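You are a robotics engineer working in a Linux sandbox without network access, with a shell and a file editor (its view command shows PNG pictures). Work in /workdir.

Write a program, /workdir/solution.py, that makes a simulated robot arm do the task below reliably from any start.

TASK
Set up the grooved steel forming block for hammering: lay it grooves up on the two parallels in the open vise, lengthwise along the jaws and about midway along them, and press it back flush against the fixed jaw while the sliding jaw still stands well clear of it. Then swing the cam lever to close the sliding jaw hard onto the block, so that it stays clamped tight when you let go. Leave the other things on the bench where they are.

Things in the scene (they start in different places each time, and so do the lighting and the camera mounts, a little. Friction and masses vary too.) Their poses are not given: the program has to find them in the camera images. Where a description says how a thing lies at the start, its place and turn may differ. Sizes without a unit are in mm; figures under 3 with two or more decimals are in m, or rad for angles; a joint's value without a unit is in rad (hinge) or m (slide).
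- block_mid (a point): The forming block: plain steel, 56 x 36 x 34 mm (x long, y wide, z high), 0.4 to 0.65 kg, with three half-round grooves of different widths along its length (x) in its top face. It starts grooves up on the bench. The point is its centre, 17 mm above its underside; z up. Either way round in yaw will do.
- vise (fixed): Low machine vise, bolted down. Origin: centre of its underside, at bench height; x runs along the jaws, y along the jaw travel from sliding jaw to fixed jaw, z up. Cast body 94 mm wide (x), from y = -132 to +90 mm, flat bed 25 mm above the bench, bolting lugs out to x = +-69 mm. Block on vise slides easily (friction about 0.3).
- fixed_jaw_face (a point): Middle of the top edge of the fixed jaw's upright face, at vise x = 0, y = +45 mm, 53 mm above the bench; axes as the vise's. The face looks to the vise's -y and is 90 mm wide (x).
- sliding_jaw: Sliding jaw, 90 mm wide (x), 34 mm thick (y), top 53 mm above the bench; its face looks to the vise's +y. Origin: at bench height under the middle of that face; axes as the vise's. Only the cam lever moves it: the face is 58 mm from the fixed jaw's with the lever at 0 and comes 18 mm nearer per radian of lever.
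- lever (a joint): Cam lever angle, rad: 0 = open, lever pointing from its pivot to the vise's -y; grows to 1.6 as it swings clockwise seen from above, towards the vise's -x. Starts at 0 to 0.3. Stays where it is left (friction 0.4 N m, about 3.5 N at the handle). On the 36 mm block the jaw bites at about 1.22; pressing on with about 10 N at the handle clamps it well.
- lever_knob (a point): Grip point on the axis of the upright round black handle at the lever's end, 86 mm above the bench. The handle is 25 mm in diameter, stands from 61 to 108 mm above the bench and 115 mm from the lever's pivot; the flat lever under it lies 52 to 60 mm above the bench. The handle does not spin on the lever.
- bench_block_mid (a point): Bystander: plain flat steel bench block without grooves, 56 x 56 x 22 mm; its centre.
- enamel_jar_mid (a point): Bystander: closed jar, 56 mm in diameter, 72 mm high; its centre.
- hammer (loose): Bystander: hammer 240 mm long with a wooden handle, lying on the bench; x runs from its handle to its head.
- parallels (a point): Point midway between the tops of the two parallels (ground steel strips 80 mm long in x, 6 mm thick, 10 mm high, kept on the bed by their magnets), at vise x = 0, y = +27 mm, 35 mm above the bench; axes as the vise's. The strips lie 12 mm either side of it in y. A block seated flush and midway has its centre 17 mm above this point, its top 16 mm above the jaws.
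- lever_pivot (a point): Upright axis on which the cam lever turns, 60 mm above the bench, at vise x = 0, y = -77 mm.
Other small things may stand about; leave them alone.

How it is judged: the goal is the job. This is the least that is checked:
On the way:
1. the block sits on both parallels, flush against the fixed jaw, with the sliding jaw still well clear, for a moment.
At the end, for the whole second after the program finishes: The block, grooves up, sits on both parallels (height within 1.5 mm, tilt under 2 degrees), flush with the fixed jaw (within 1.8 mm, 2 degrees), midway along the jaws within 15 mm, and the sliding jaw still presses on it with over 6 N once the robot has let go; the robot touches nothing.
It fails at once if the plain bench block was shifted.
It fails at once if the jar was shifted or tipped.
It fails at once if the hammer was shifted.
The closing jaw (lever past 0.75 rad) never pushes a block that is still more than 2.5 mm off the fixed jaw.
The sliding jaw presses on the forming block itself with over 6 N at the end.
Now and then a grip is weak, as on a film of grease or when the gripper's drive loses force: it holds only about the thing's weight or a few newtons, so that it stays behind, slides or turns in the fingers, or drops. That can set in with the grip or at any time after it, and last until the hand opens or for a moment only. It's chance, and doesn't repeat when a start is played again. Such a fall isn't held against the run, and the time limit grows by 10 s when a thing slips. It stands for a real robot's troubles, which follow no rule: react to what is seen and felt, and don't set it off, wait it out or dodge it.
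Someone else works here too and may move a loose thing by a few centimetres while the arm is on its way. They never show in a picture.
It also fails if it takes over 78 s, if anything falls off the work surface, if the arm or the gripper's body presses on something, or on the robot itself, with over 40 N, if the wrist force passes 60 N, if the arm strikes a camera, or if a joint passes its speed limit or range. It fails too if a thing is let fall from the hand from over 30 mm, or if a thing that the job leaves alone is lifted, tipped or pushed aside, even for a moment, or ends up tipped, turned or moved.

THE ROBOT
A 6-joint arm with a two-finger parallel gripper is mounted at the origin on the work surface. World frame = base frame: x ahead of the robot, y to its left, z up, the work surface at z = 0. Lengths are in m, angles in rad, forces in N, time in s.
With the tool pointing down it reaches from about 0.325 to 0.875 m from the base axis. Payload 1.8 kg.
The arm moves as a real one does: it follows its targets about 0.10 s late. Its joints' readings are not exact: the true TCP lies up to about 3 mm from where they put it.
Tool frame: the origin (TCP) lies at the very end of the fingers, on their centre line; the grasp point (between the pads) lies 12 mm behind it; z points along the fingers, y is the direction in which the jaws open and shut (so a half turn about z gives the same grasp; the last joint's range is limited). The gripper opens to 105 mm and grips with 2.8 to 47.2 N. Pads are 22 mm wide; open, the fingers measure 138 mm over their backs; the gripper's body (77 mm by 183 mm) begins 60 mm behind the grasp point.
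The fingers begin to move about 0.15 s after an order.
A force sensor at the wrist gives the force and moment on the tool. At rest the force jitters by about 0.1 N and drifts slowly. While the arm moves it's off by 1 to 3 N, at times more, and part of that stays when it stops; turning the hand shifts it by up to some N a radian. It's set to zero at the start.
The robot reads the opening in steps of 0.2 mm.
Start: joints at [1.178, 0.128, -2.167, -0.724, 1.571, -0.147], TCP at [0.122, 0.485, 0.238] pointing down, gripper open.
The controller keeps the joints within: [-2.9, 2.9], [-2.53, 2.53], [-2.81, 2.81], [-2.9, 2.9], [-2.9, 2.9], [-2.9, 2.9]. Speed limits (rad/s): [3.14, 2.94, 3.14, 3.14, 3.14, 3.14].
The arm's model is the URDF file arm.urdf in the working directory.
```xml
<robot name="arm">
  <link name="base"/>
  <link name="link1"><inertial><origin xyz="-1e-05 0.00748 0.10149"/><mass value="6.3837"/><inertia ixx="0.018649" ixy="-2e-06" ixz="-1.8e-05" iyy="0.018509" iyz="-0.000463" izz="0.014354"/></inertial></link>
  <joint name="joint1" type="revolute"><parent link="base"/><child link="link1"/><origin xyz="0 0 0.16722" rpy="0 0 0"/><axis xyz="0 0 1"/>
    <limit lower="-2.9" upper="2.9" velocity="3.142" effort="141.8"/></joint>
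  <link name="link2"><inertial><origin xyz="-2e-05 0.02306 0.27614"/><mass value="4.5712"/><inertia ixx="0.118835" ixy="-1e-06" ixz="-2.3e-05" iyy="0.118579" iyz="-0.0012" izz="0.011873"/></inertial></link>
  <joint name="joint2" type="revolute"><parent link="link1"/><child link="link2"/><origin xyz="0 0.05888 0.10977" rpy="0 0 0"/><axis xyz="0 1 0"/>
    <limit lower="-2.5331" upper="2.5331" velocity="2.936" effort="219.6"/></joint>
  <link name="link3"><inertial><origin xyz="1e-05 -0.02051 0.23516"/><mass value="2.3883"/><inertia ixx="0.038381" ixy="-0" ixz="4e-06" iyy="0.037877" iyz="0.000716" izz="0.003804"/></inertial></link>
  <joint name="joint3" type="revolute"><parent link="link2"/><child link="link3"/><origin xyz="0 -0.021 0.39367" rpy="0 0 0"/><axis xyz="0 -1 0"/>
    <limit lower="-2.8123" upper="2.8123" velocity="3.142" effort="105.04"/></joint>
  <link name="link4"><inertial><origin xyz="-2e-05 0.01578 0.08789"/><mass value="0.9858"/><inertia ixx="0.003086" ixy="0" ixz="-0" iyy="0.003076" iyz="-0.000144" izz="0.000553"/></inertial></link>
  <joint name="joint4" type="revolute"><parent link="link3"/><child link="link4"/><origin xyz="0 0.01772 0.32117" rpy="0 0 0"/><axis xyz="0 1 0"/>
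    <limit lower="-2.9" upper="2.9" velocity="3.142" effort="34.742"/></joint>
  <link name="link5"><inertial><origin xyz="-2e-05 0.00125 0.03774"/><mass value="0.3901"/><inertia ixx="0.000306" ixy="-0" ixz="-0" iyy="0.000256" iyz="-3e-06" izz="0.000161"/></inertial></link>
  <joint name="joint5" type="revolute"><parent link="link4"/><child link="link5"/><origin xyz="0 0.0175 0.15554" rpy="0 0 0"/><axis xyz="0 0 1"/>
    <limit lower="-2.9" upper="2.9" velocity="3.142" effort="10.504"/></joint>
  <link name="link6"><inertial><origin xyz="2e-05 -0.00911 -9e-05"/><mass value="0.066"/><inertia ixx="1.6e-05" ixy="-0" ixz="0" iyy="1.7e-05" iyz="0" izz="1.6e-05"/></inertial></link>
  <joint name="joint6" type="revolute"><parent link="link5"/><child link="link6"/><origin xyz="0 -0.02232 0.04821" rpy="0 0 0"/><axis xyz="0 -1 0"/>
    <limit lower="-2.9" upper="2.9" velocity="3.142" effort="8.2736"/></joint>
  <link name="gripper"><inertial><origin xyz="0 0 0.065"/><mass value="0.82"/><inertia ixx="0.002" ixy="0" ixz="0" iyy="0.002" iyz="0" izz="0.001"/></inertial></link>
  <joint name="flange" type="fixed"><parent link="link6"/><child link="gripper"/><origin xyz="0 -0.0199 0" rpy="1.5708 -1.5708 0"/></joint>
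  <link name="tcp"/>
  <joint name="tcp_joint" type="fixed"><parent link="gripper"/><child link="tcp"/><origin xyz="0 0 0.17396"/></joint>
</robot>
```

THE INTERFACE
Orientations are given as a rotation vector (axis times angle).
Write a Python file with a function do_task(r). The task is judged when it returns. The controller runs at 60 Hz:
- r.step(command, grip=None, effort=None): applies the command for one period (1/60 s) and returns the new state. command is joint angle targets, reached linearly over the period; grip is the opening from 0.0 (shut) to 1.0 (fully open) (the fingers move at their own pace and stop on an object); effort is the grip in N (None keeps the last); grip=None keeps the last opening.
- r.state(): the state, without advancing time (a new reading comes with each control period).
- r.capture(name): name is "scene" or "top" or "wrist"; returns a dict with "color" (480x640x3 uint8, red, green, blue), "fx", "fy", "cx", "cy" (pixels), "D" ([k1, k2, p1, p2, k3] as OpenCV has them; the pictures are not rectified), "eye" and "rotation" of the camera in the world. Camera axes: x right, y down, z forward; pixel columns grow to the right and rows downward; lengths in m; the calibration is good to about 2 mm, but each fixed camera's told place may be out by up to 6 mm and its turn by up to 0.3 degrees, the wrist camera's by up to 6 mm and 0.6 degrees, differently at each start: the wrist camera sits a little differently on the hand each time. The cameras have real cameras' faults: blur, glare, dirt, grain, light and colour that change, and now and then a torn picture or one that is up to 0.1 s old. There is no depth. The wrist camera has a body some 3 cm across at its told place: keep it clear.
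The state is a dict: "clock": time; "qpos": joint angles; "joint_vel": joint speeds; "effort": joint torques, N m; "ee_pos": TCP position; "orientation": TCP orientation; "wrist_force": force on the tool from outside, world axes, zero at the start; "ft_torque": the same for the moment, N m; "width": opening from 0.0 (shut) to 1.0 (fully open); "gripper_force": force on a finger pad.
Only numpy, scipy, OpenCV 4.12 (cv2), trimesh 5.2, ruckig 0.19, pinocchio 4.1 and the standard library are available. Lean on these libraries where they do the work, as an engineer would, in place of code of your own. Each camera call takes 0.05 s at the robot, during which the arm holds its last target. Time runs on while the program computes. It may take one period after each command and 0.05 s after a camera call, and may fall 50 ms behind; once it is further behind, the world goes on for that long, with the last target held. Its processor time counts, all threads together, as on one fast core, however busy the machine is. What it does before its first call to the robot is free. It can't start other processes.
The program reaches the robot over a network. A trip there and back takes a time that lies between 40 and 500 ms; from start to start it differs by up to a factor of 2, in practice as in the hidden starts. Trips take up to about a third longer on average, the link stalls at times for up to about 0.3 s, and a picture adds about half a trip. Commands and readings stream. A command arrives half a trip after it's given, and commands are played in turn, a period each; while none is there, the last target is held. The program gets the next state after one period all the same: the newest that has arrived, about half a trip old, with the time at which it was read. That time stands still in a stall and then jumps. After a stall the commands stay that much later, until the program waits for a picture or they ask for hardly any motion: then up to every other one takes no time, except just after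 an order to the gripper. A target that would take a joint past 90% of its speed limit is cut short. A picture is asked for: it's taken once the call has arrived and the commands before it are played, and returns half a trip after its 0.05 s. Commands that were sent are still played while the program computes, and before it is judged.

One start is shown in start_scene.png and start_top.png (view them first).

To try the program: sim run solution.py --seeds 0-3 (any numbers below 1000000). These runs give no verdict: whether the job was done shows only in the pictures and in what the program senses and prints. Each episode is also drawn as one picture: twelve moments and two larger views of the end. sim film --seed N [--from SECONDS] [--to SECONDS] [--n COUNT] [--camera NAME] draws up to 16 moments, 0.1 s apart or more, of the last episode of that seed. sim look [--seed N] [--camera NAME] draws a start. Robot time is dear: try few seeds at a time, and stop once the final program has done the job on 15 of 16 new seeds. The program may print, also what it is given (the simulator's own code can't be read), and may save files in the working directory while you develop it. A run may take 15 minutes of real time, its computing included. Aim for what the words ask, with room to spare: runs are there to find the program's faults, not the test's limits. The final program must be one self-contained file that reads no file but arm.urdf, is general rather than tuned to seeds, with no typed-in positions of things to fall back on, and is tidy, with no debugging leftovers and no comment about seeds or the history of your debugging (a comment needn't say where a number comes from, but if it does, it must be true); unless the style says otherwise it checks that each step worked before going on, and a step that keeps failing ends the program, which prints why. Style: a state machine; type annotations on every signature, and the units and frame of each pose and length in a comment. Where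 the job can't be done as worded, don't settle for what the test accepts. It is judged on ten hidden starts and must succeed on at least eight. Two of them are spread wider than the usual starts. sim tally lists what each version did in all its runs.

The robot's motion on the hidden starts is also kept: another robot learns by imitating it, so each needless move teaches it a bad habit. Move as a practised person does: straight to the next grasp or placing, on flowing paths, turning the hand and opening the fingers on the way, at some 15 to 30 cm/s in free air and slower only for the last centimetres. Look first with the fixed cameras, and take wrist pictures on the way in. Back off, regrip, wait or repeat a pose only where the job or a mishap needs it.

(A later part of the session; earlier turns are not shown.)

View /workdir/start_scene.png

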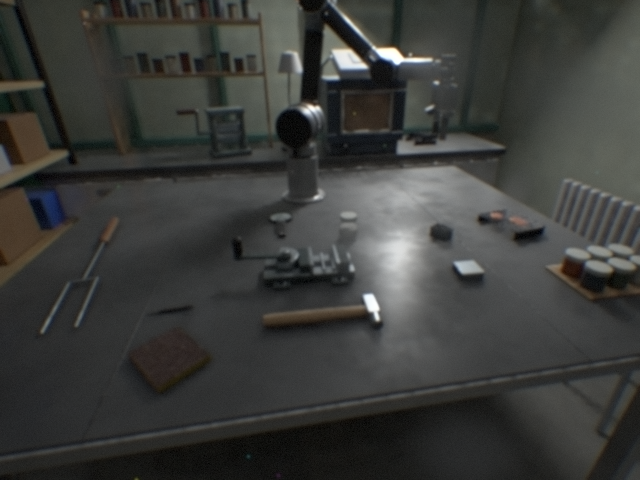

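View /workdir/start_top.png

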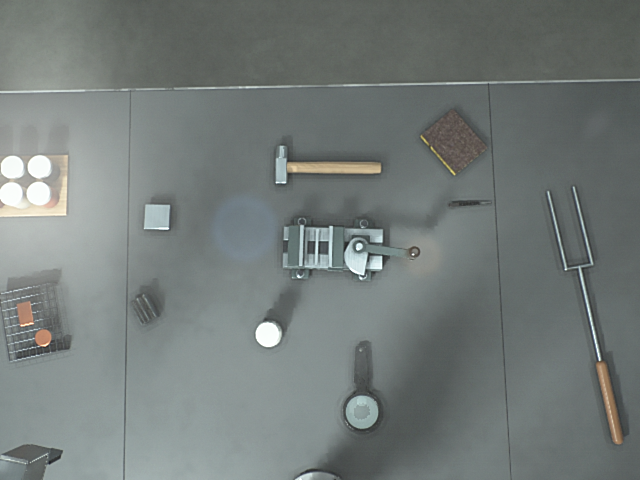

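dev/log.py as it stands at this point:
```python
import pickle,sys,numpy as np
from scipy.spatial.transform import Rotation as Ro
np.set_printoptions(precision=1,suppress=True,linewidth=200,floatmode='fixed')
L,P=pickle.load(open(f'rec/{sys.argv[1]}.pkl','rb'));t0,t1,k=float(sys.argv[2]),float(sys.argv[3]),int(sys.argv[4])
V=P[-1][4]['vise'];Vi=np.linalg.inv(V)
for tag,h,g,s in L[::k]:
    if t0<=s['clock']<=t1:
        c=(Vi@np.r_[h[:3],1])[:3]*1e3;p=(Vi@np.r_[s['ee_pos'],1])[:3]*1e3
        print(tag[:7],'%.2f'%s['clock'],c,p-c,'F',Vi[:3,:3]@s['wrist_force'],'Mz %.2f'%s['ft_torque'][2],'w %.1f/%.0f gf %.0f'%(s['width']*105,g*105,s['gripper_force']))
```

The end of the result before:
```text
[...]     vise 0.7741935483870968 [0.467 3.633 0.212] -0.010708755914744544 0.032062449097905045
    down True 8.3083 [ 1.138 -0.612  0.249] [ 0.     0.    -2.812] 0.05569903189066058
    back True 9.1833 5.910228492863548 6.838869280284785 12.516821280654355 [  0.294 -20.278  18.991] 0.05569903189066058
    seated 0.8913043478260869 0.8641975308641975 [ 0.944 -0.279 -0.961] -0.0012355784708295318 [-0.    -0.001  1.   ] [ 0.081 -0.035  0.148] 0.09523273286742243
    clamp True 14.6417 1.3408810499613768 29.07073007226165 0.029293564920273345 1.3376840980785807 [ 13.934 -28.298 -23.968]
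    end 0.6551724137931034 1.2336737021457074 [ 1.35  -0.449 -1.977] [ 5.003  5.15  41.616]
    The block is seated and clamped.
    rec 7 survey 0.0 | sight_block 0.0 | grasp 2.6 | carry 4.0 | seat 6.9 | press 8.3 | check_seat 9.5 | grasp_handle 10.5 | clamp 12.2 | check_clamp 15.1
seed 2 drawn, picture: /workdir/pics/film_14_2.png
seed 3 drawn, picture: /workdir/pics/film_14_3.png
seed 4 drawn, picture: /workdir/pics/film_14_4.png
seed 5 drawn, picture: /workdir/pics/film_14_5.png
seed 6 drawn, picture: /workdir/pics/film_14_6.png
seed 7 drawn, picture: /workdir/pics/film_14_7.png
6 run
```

```bash
cd /workdir; python3 dev/log.py 7 7.6 9.7 3;  python3 dev/log.py 7 12 15.3 4; python3 dev/log.py 5 3.7 4.4 1; python3 dev/log.py 5 10.2 11.9 3
```

```text
seat 7.61 [ 0.6 20.3 49.0] [ 1.9 -2.0 16.4] F [ 0.2  0.7 -3.8] Mz 0.00 w 55.7/0 gf 36
seat 7.67 [ 0.6 20.3 47.5] [ 1.6 -2.0 10.4] F [-0.0  1.4 -5.6] Mz -0.01 w 55.7/0 gf 36
seat 7.71 [ 0.6 20.3 46.5] [ 1.2 -2.0  6.4] F [ 0.7  0.2 -5.1] Mz 0.01 w 55.7/0 gf 36
seat 7.77 [ 0.6 20.3 45.9] [ 0.7 -2.1  1.8] F [ 0.5  0.0 -5.4] Mz 0.00 w 55.7/0 gf 36
seat 7.81 [ 0.6 20.3 45.3] [ 0.6 -2.1  0.4] F [ 0.1  0.4 -4.9] Mz 0.00 w 55.7/0 gf 36
seat 7.87 [ 0.6 20.3 44.7] [ 1.0 -2.1  0.3] F [ 0.2  0.5 -4.5] Mz -0.00 w 55.7/0 gf 36
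seat 7.91 [ 0.6 20.3 44.1] [ 1.5 -2.0  1.3] F [-0.2  0.2 -4.2] Mz 0.00 w 55.7/0 gf 36
seat 7.96 [ 0.6 20.3 43.5] [ 2.0 -1.9  2.4] F [-0.1 -0.0 -4.1] Mz 0.01 w 55.7/0 gf 36
seat 8.01 [ 0.6 20.3 42.9] [ 2.3 -1.9  3.3] F [-0.3 -0.3 -4.1] Mz 0.01 w 55.7/0 gf 36
seat 8.06 [ 0.6 20.3 42.3] [ 2.6 -1.9  4.2] F [-0.1  0.1 -3.7] Mz 0.01 w 55.7/0 gf 36
seat 8.12 [ 0.6 20.3 41.7] [ 2.7 -1.8  4.4] F [-0.2 -0.0 -4.2] Mz -0.01 w 55.7/0 gf 36
seat 8.16 [ 0.6 20.3 41.1] [ 2.6 -1.6  4.3] F [-0.3  0.1 -4.6] Mz -0.00 w 55.7/0 gf 36
seat 8.21 [ 0.6 20.3 40.5] [ 2.3 -1.1  3.9] F [-0.3  0.1 -4.5] Mz 0.01 w 55.7/0 gf 36
seat 8.27 [ 0.6 20.3 39.9] [ 1.7 -0.6  3.3] F [ 0.4 -0.3 -4.0] Mz -0.00 w 55.7/0 gf 36
seat 8.31 [ 0.6 20.3 39.3] [ 1.2 -0.4  3.1] F [-4.8 -2.1  6.2] Mz -0.01 w 55.7/0 gf 36
press 8.36 [ 0.6 20.4 39.4] [ 1.7 -0.3  3.0] F [-3.1 -1.6  9.1] Mz 0.01 w 55.7/0 gf 36
press 8.42 [ 0.6 21.0 40.1] [ 2.1 -0.8  2.3] F [-5.8 -1.3 14.0] Mz 0.03 w 55.7/0 gf 36
press 8.46 [ 0.6 22.1 41.2] [ 2.3 -1.7  1.1] F [-6.0 -1.7 16.0] Mz 0.04 w 55.7/0 gf 36
press 8.51 [ 0.6 23.2 42.3] [ 2.4 -2.8  0.1] F [-5.0 -3.4 15.2] Mz 0.04 w 55.7/0 gf 36
press 8.56 [ 0.6 24.3 42.6] [ 2.4 -3.7 -0.2] F [-0.3 -4.8 11.9] Mz 0.08 w 55.7/0 gf 36
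press 8.62 [ 0.6 25.4 42.7] [ 2.3 -4.2 -0.2] F [ 1.2 -4.3 11.1] Mz 0.08 w 55.7/0 gf 36
press 8.67 [ 0.6 26.5 42.7] [ 2.0 -4.4 -0.2] F [ 1.4 -4.3 10.9] Mz 0.08 w 55.7/0 gf 36
press 8.71 [ 0.6 27.6 42.7] [ 1.8 -4.6 -0.2] F [ 1.7 -4.5 10.2] Mz 0.10 w 55.7/0 gf 36
press 8.76 [ 0.6 28.7 42.7] [ 1.6 -4.7 -0.2] F [ 1.3 -4.7 11.0] Mz 0.09 w 55.7/0 gf 36
press 8.81 [ 0.6 29.8 42.7] [ 1.3 -4.7 -0.2] F [ 1.2 -4.3 11.0] Mz 0.08 w 55.7/0 gf 36
press 8.86 [ 0.6 30.9 42.7] [ 1.0 -4.7 -0.2] F [ 1.5 -4.2 10.8] Mz 0.07 w 55.7/0 gf 36
press 8.91 [ 0.6 32.0 42.7] [ 0.9 -5.4 -0.2] F [ 4.1 -8.9  9.6] Mz -0.11 w 55.7/0 gf 36
press 8.96 [ 0.6 32.4 42.7] [ 0.9 -5.7 -0.2] F [  6.3 -12.4   8.5] Mz -0.11 w 55.7/0 gf 36
press 9.01 [ 0.6 32.4 42.7] [ 0.8 -5.7 -0.2] F [  5.5 -15.9   9.5] Mz 0.02 w 55.7/0 gf 36
press 9.06 [ 0.6 32.4 42.7] [ 0.9 -5.7 -0.2] F [  0.7 -19.7  14.5] Mz 0.12 w 55.7/0 gf 36
press 9.12 [ 0.6 32.4 42.7] [ 0.9 -5.7 -0.2] F [  0.1 -20.6  15.2] Mz 0.13 w 55.7/0 gf 36
press 9.16 [ 0.6 32.4 42.7] [ 0.9 -5.7 -0.2] F [ -0.1 -20.6  15.4] Mz 0.18 w 55.7/0 gf 36
press 9.21 [ 0.6 32.3 42.7] [ 0.9 -5.6 -0.2] F [ -0.3 -20.6  15.6] Mz 0.18 w 55.7/78 gf 36
press 9.26 [ 0.7 31.9 42.6] [ 0.8 -5.2 -0.2] F [ -0.3 -20.7  15.6] Mz 0.19 w 55.7/78 gf 36
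press 9.32 [ 0.9 30.6 42.6] [ 0.6 -3.9 -0.2] F [ -0.4 -20.7  15.6] Mz 0.18 w 55.7/78 gf 36
press 9.36 [ 1.2 29.0 42.5] [ 0.3 -2.3 -0.1] F [ -0.3 -20.7  15.7] Mz 0.20 w 55.7/78 gf 36
press 9.41 [ 1.4 27.5 42.5] [ 0.0 -0.4 -0.1] F [ 5.3 -9.1  1.6] Mz -0.09 w 55.9/78 gf 4
press 9.46 [ 1.5 26.8 42.4] [-1.4  2.1 -1.1] F [ 0.3  0.2 -0.1] Mz -0.00 w 60.9/78 gf 0
press 9.51 [ 1.5 26.7 42.4] [-1.7  2.1 -1.4] F [-0.3  0.3  0.3] Mz 0.01 w 68.9/78 gf 0
check_s 9.56 [ 1.5 26.7 42.5] [-2.1  2.0 -1.8] F [-0.1  0.9  0.2] Mz 0.01 w 74.9/78 gf 0
check_s 9.61 [ 1.5 26.7 43.3] [-2.4  2.0 -2.9] F [-0.6  0.9  0.3] Mz 0.01 w 76.9/78 gf 0
check_s 9.66 [ 1.5 26.7 45.2] [-2.7  1.9 -5.2] F [-0.2  0.5  0.3] Mz -0.02 w 77.6/78 gf 0
grasp_h 12.03 [  -7.1 -191.8   79.3] [ 1.2  2.0 51.1] F [-0.7  0.0  0.3] Mz -0.01 w 49.9/50 gf 0
grasp_h 12.09 [  -7.1 -191.8   77.9] [ 2.6 -0.5 48.8] F [-0.3  0.1  1.2] Mz -0.01 w 49.9/50 gf 0
grasp_h 12.16 [  -7.1 -191.8   77.8] [ 3.2 -1.2 40.4] F [0.1 0.7 0.7] Mz -0.00 w 49.9/50 gf 0
clamp 12.22 [  -7.3 -191.8   77.8] [ 2.7 -1.0 29.7] F [0.7 0.6 1.0] Mz 0.00 w 49.9/29 gf 0
clamp 12.29 [  -8.3 -191.7   77.8] [ 3.1 -1.0 19.2] F [ 0.3  0.1 -0.9] Mz -0.00 w 49.9/29 gf 0
clamp 12.37 [ -11.0 -191.5   77.8] [ 5.1 -1.0  9.3] F [-0.2  0.6 -0.6] Mz -0.01 w 49.9/29 gf 0
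clamp 12.43 [ -15.9 -190.9   77.8] [ 9.4 -1.4  3.8] F [ 0.0 -0.5 -0.9] Mz -0.01 w 49.9/29 gf 0
clamp 12.49 [ -23.0 -189.7   77.8] [16.0 -2.5  0.6] F [-0.6  0.1 -0.4] Mz -0.00 w 49.9/29 gf 0
clamp 12.57 [ -31.9 -187.5   77.8] [25.1 -4.7  0.3] F [ 0.0 -0.1  0.2] Mz -0.00 w 49.9/29 gf 0
clamp 12.62 [ -41.8 -184.1   77.8] [34.9 -8.1  0.4] F [0.2 0.6 0.4] Mz -0.00 w 49.7/29 gf 0
clamp 12.69 [ -51.6 -179.8   77.8] [ 43.3 -12.1  -0.3] F [-0.2  0.4  0.5] Mz -0.00 w 42.3/29 gf 0
clamp 12.76 [ -60.9 -174.5   77.8] [ 50.2 -16.7  -1.3] F [ 2.6 -2.8  2.4] Mz -0.01 w 32.8/29 gf 1
clamp 12.82 [ -69.7 -168.4   77.8] [ 54.9 -22.2  -1.7] F [ 4.6 -0.4  4.7] Mz -0.01 w 29.9/29 gf 2
clamp 12.89 [ -78.0 -161.5   77.8] [ 56.3 -27.9  -1.8] F [ 2.7 -1.3  5.0] Mz -0.01 w 29.3/29 gf 2
clamp 12.96 [ -85.5 -153.9   77.8] [ 55.0 -33.4  -1.8] F [3.1 0.4 4.0] Mz 0.01 w 29.1/29 gf 2
clamp 13.03 [ -92.3 -145.7   77.8] [ 51.9 -38.7  -1.8] F [6.5 2.8 2.0] Mz 0.06 w 29.1/29 gf 2
clamp 13.09 [ -97.9 -137.4   77.8] [ 47.2 -44.2  -2.0] F [4.8 1.0 1.3] Mz 0.04 w 29.1/29 gf 2
clamp 13.16 [-102.0 -130.1   77.8] [ 41.8 -48.4  -1.9] F [ 3.6  0.1 -1.0] Mz 0.03 w 29.1/29 gf 2
clamp 13.22 [-104.7 -124.5   77.8] [ 35.6 -48.9  -1.8] F [ 4.3 -0.3 -1.4] Mz 0.03 w 29.1/29 gf 2
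clamp 13.30 [-106.3 -120.9   77.8] [ 28.0 -45.0  -1.7] F [ 6.8 -0.7 -2.6] Mz 0.03 w 29.1/29 gf 2
clamp 13.36 [-107.0 -119.2   77.8] [ 22.1 -40.2  -1.7] F [ 5.5 -3.4 -1.2] Mz 0.01 w 29.1/29 gf 2
clamp 13.43 [-107.3 -118.3   77.8] [ 14.8 -32.1  -1.8] F [ 3.7 -4.9 -0.8] Mz -0.02 w 29.1/29 gf 2
clamp 13.49 [-107.7 -117.2   77.8] [ 10.3 -26.2  -1.8] F [ 1.7 -5.9  0.4] Mz -0.04 w 29.1/29 gf 2
clamp 13.56 [-108.1 -116.2   77.8] [  6.3 -20.0  -1.9] F [-1.1 -7.6  1.3] Mz -0.07 w 29.1/29 gf 2
clamp 13.62 [-108.5 -115.1   77.8] [  3.6 -15.4  -1.9] F [-1.2 -5.5  1.7] Mz -0.09 w 29.1/29 gf 2
clamp 13.69 [-108.9 -114.0   77.8] [  2.2 -12.5  -2.0] F [-1.6 -6.2  1.7] Mz -0.08 w 29.1/29 gf 2
clamp 13.77 [-109.3 -112.9   77.8] [  1.7 -11.3  -2.1] F [-1.3 -6.6  2.7] Mz -0.09 w 29.1/29 gf 2
clamp 13.83 [-109.6 -111.8   77.8] [  1.5 -11.1  -2.1] F [-2.2 -6.5  2.6] Mz -0.09 w 29.1/29 gf 2
clamp 13.90 [-110.0 -110.7   77.8] [  1.4 -11.1  -2.1] F [-2.7 -6.5  1.6] Mz -0.08 w 29.1/29 gf 2
clamp 13.97 [-110.3 -109.6   77.8] [  1.4 -11.1  -2.1] F [-1.9 -6.0  1.5] Mz -0.09 w 29.1/29 gf 2
clamp 14.03 [-110.6 -108.5   77.8] [  1.3 -11.1  -2.1] F [-2.5 -6.8  2.1] Mz -0.07 w 29.1/29 gf 2
clamp 14.09 [-110.9 -107.4   77.8] [  1.3 -11.3  -2.1] F [-2.6 -6.3  2.4] Mz -0.09 w 29.1/29 gf 2
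clamp 14.16 [-111.2 -106.3   77.8] [  1.2 -11.3  -2.1] F [-3.0 -6.3  2.4] Mz -0.10 w 29.1/29 gf 2
clamp 14.23 [-111.5 -105.2   77.8] [  1.1 -11.3  -2.1] F [-1.2 -8.5  1.0] Mz -0.07 w 29.1/29 gf 3
clamp 14.29 [-111.8 -104.0   77.8] [  1.3 -12.0  -2.1] F [  2.1 -11.3  -2.6] Mz -0.06 w 29.1/29 gf 5
clamp 14.37 [-112.0 -103.2   77.8] [  1.4 -12.3  -2.0] F [  6.2 -14.1  -7.7] Mz -0.04 w 29.1/29 gf 7
clamp 14.43 [-112.0 -103.2   77.8] [  1.3 -11.9  -2.0] F [  8.8 -16.7 -11.0] Mz -0.02 w 29.1/29 gf 9
clamp 14.49 [-112.0 -103.2   77.8] [  1.2 -11.4  -2.0] F [ 11.6 -20.1 -14.7] Mz 0.03 w 29.3/29 gf 11
clamp 14.56 [-112.0 -103.2   77.8] [  1.2 -11.0  -1.9] F [ 15.6 -22.2 -19.1] Mz 0.06 w 29.3/29 gf 12
clamp 14.63 [-112.0 -103.2   77.8] [  1.1 -10.4  -1.9] F [ 18.8 -25.8 -23.5] Mz 0.09 w 29.3/29 gf 14
clamp 14.69 [-112.0 -103.3   77.8] [ 1.1 -9.9 -1.9] F [ 21.5 -28.4 -26.0] Mz 0.11 w 29.3/60 gf 16
clamp 14.76 [-111.8 -104.5   77.6] [ 0.9 -8.5 -1.6] F [ 23.2 -29.9 -28.1] Mz 0.16 w 29.3/60 gf 17
clamp 14.82 [-111.5 -107.4   77.0] [ 0.6 -5.6 -1.1] F [ 23.8 -30.1 -28.6] Mz 0.15 w 29.3/60 gf 17
clamp 14.89 [-111.2 -110.7   76.4] [ 0.3 -2.3 -0.5] F [ 24.1 -30.0 -28.9] Mz 0.16 w 29.3/60 gf 17
clamp 14.96 [-110.9 -113.0   76.0] [ 0.0  0.1 -0.1] F [ 20.5 -26.8 -24.9] Mz 0.10 w 29.7/60 gf 14
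clamp 15.03 [-110.8 -113.6   75.9] [-0.1  2.0  0.2] F [ 4.4 -5.0 -4.4] Mz 0.01 w 37.1/60 gf 3
check_c 15.10 [-110.8 -113.6   75.9] [-0.6  3.0  0.1] F [ 0.0 -0.8  0.5] Mz -0.01 w 50.1/60 gf 0
check_c 15.16 [-110.8 -113.6   76.7] [-0.4  2.7 -0.5] F [ 0.3 -0.4  0.0] Mz -0.01 w 57.1/60 gf 0
check_c 15.22 [-110.8 -113.6   79.8] [-0.2  1.8 -3.3] F [ 0.4 -1.0 -0.0] Mz -0.01 w 59.2/60 gf 0
check_c 15.29 [-110.8 -113.6   86.3] [-0.1  1.2 -9.8] F [ 0.4 -1.2  0.0] Mz -0.01 w 59.8/60 gf 0
grasp 3.77 [-164.5  277.4    9.5] [-0.7 -0.9 -2.1] F [ 1.3 -1.5 -5.2] Mz 0.00 w 55.7/78 gf 36
grasp 3.79 [-164.5  277.3    9.5] [-0.6 -0.7 -1.8] F [ 1.4 -0.3 -4.6] Mz -0.02 w 55.7/78 gf 36
grasp 3.81 [-164.6  277.3    9.3] [-0.5 -0.6 -1.6] F [ 1.4 -0.4 -4.8] Mz -0.01 w 55.7/78 gf 36
grasp 3.83 [-164.6  277.2    9.1] [-0.5 -0.5 -1.3] F [ 0.8 -0.6 -5.3] Mz -0.02 w 55.7/78 gf 36
grasp 3.84 [-164.6  277.1    8.9] [-0.4 -0.3 -0.9] F [ 1.0 -0.8 -5.1] Mz 0.00 w 55.7/78 gf 36
grasp 3.86 [-164.7  276.9    8.6] [-0.3 -0.1 -0.5] F [ 1.5 -0.3 -4.6] Mz -0.01 w 55.7/78 gf 36
grasp 3.88 [-164.8  276.8    8.3] [-0.2  0.1 -0.1] F [ 1.1 -0.3 -4.9] Mz -0.01 w 55.7/78 gf 36
grasp 3.89 [-164.8  276.7    8.0] [-0.1  0.3  0.3] F [ 1.0 -0.1 -5.0] Mz -0.01 w 55.7/78 gf 36
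grasp 3.91 [-164.9  276.6    7.8] [0.0 0.5 0.7] F [ 1.0 -0.1 -4.8] Mz -0.02 w 55.7/78 gf 36
grasp 3.92 [-164.9  276.5    7.6] [0.1 0.6 1.1] F [ 0.8 -0.4 -4.6] Mz -0.01 w 55.7/78 gf 36
grasp 3.94 [-164.9  276.4    7.4] [0.2 0.7 1.3] F [ 0.8 -0.4 -4.5] Mz -0.02 w 55.7/78 gf 36
grasp 3.96 [-165.0  276.4    7.4] [0.2 0.8 1.5] F [ 0.9 -0.3 -4.5] Mz -0.00 w 55.7/78 gf 36
grasp 3.98 [-165.0  276.4    7.3] [0.2 0.8 1.6] F [ 1.2 -0.2 -4.3] Mz -0.01 w 55.7/78 gf 36
grasp 3.99 [-165.0  276.4    7.3] [0.2 0.8 1.6] F [ 1.0 -0.2 -4.2] Mz 0.00 w 55.7/78 gf 36
grasp 4.01 [-165.0  276.4    7.3] [0.2 0.8 1.6] F [ 1.2 -0.3 -4.6] Mz -0.01 w 55.7/78 gf 36
grasp 4.03 [-165.0  276.4    7.3] [0.2 0.8 1.6] F [ 0.3 -0.9 -2.3] Mz -0.01 w 55.9/78 gf 1
grasp 4.04 [-165.0  276.4    7.3] [0.4 1.0 1.8] F [ 1.9 -1.0  0.8] Mz -0.01 w 56.9/78 gf 0
grasp 4.06 [-165.0  276.4    7.3] [0.7 1.3 2.2] F [1.5 0.0 1.0] Mz -0.02 w 58.8/78 gf 0
grasp 4.08 [-165.0  276.4    7.3] [0.9 1.5 2.5] F [1.6 0.0 0.4] Mz -0.02 w 60.9/78 gf 0
grasp 4.09 [-165.0  276.4    7.3] [1.1 1.7 2.8] F [ 1.3 -0.1  0.3] Mz -0.02 w 63.3/78 gf 0
grasp 4.11 [-165.0  276.4    7.3] [1.3 1.9 3.1] F [0.7 0.0 0.4] Mz -0.01 w 66.0/78 gf 0
grasp 4.12 [-165.0  276.4    7.3] [1.5 2.1 3.2] F [ 0.7 -0.2  0.0] Mz -0.00 w 68.9/78 gf 0
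sight_b 4.14 [-165.0  276.4    7.3] [1.6 2.2 3.4] F [ 0.7 -0.4 -0.2] Mz 0.00 w 71.6/78 gf 0
sight_b 4.15 [-165.0  276.4    7.4] [1.6 2.2 3.4] F [ 0.9 -0.4 -0.0] Mz -0.01 w 72.6/78 gf 0
sight_b 4.17 [-165.0  276.4    7.4] [1.7 2.3 3.4] F [ 1.0 -0.4  0.1] Mz -0.01 w 74.9/78 gf 0
sight_b 4.19 [-165.0  276.4    7.6] [1.7 2.3 3.3] F [ 0.9 -0.3  0.1] Mz -0.01 w 75.7/78 gf 0
sight_b 4.21 [-165.0  276.4    7.8] [1.7 2.3 3.1] F [ 1.2 -0.3  0.0] Mz -0.00 w 76.3/78 gf 0
sight_b 4.22 [-165.0  276.4    8.2] [1.7 2.3 2.8] F [ 1.0 -0.4 -0.1] Mz -0.01 w 76.9/78 gf 0
sight_b 4.24 [-165.0  276.4    8.6] [1.7 2.3 2.3] F [ 1.2 -0.2 -0.1] Mz -0.00 w 77.2/78 gf 0
sight_b 4.26 [-165.0  276.4    9.3] [1.7 2.3 1.7] F [ 1.0 -0.1 -0.1] Mz -0.01 w 77.4/78 gf 0
sight_b 4.28 [-165.0  276.4   10.1] [1.7 2.3 0.8] F [ 0.9 -0.2 -0.2] Mz -0.01 w 77.6/78 gf 0
sight_b 4.29 [-164.9  276.4   11.2] [ 1.7  2.3 -0.2] F [ 1.0 -0.3 -0.1] Mz -0.00 w 77.8/78 gf 0
sight_b 4.31 [-164.9  276.4   12.5] [ 1.7  2.3 -1.5] F [ 0.9 -0.4 -0.1] Mz -0.01 w 77.8/78 gf 0
sight_b 4.33 [-164.9  276.4   14.0] [ 1.7  2.3 -3.0] F [ 1.0 -0.3 -0.1] Mz -0.02 w 77.8/78 gf 0
sight_b 4.34 [-164.9  276.5   15.8] [ 1.7  2.3 -4.8] F [ 1.0 -0.3  0.0] Mz -0.02 w 78.0/78 gf 0
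sight_b 4.36 [-164.9  276.5   17.8] [ 1.7  2.2 -6.8] F [ 0.9 -0.4  0.0] Mz -0.01 w 78.0/78 gf 0
sight_b 4.37 [-164.9  276.5   20.1] [ 1.7  2.2 -9.1] F [ 1.0 -0.3 -0.2] Mz -0.00 w 78.0/78 gf 0
sight_b 4.39 [-164.9  276.5   22.6] [  1.7   2.2 -11.6] F [ 0.9 -0.3 -0.0] Mz -0.00 w 78.0/78 gf 0
seat 10.21 [-0.1 20.3 45.2] [ 1.6 -0.2  2.1] F [ 0.2 -0.1 -4.4] Mz 0.00 w 55.7/0 gf 36
seat 10.26 [-0.1 20.3 44.6] [ 1.8 -0.2  3.1] F [ 0.2 -0.4 -4.5] Mz 0.02 w 55.7/0 gf 36
seat 10.31 [-0.1 20.3 44.0] [ 1.8 -0.2  3.5] F [ 0.2  0.0 -4.3] Mz 0.00 w 55.7/0 gf 36
seat 10.36 [-0.1 20.3 43.4] [ 1.6 -0.2  3.5] F [-0.1 -0.1 -4.3] Mz 0.00 w 55.7/0 gf 36
seat 10.41 [-0.1 20.3 42.8] [ 1.3 -0.3  3.2] F [-0.0  0.1 -4.4] Mz 0.00 w 55.7/0 gf 36
seat 10.46 [-0.1 20.3 42.2] [ 0.9 -0.3  2.8] F [-0.3  0.4 -4.7] Mz -0.01 w 55.7/0 gf 36
seat 10.51 [-0.1 20.3 41.6] [ 0.7 -0.3  2.4] F [-0.3  0.1 -4.6] Mz -0.00 w 55.7/0 gf 36
seat 10.56 [-0.1 20.3 41.0] [ 0.6 -0.4  2.2] F [-4.0  0.1  7.1] Mz -0.02 w 55.7/0 gf 36
press 10.61 [-0.1 20.4 41.1] [ 1.1 -0.4  2.1] F [-4.9 -0.8 10.3] Mz 0.02 w 55.7/0 gf 36
press 10.66 [-0.1 21.1 41.7] [ 1.5 -1.0  1.5] F [-7.0 -1.2 16.4] Mz 0.04 w 55.7/0 gf 36
press 10.71 [-0.1 22.1 42.7] [ 1.8 -2.0  0.5] F [-8.1 -1.2 19.9] Mz 0.02 w 55.7/0 gf 36
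press 10.76 [-0.1 23.2 43.3] [ 1.8 -3.1 -0.1] F [-7.2 -1.3 19.3] Mz 0.08 w 55.7/0 gf 36
press 10.81 [-0.1 24.3 43.5] [ 1.9 -4.2 -0.3] F [-5.0 -1.3 17.2] Mz 0.09 w 55.7/0 gf 36
press 10.86 [-0.1 25.4 43.5] [ 1.9 -5.3 -0.3] F [-3.9 -1.6 16.1] Mz 0.11 w 55.7/0 gf 36
press 10.90 [-0.1 26.5 43.5] [ 1.9 -6.4 -0.3] F [-3.5 -2.2 15.7] Mz 0.09 w 55.7/0 gf 36
press 10.96 [-0.1 27.6 43.5] [ 1.9 -7.5 -0.2] F [-0.1 -4.9 14.2] Mz 0.16 w 55.7/0 gf 36
press 11.01 [-0.1 28.7 43.5] [ 1.8 -8.2 -0.2] F [ 2.2 -5.2 12.2] Mz 0.09 w 55.7/0 gf 36
press 11.06 [-0.1 29.8 43.5] [ 1.5 -8.6 -0.2] F [ 3.6 -5.7 14.9] Mz 0.11 w 55.7/0 gf 36
press 11.11 [-0.1 30.9 43.5] [ 1.2 -8.8 -0.2] F [ 3.3 -6.3 17.1] Mz 0.10 w 55.7/0 gf 36
press 11.16 [-0.1 32.0 43.5] [ 1.1 -9.0 -0.3] F [ 1.1 -7.4 19.1] Mz 0.13 w 55.7/0 gf 36
press 11.21 [-0.1 33.1 43.5] [ 1.1 -9.0 -0.2] F [ 0.8 -7.8 18.6] Mz 0.14 w 55.7/0 gf 36
press 11.26 [-0.1 33.9 43.5] [ 1.1 -9.4 -0.3] F [ -1.3 -12.9  21.8] Mz 0.27 w 55.7/0 gf 36
press 11.31 [-0.1 33.9 43.5] [ 1.2 -9.2 -0.3] F [  0.9 -16.8  18.8] Mz 0.36 w 55.7/0 gf 36
press 11.36 [-0.1 33.9 43.5] [ 1.2 -9.1 -0.4] F [ -0.5 -20.8  20.5] Mz 0.47 w 55.7/0 gf 36
press 11.41 [-0.1 33.9 43.5] [ 1.3 -9.0 -0.4] F [ -2.0 -22.7  23.0] Mz 0.51 w 55.7/0 gf 36
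press 11.46 [-0.1 33.9 43.5] [ 1.3 -9.0 -0.4] F [ -1.9 -22.5  22.5] Mz 0.52 w 55.7/0 gf 36
press 11.50 [-0.1 33.9 43.5] [ 1.3 -9.0 -0.4] F [ -1.7 -22.5  22.1] Mz 0.51 w 55.7/78 gf 36
press 11.56 [-0.0 33.6 43.5] [ 1.2 -8.8 -0.4] F [ -1.7 -22.5  22.2] Mz 0.53 w 55.7/78 gf 36
press 11.61 [ 0.1 32.6 43.4] [ 1.1 -7.7 -0.3] F [ -1.6 -22.4  22.3] Mz 0.51 w 55.7/78 gf 36
press 11.66 [ 0.4 30.6 43.3] [ 0.8 -5.7 -0.3] F [ -1.7 -22.6  22.3] Mz 0.53 w 55.7/78 gf 36
press 11.71 [ 0.7 28.3 43.2] [ 0.5 -3.2 -0.2] F [  6.2 -13.6   7.0] Mz 0.09 w 55.9/78 gf 12
press 11.75 [ 1.0 26.3 43.1] [-1.1  0.4 -1.0] F [-0.3 -0.8 -1.3] Mz 0.01 w 59.8/78 gf 0
press 11.81 [ 1.1 25.2 43.1] [-1.6  1.5 -1.3] F [-0.2 -0.8  0.1] Mz -0.00 w 68.9/78 gf 0
press 11.86 [ 1.2 24.9 43.1] [-1.7  1.8 -1.4] F [-0.1 -0.8  0.2] Mz -0.01 w 74.9/78 gf 0
check_s 11.90 [ 1.2 24.9 43.1] [-1.9  2.0 -1.5] F [ 0.1 -0.6 -0.0] Mz -0.00 w 76.7/78 gf 0
```

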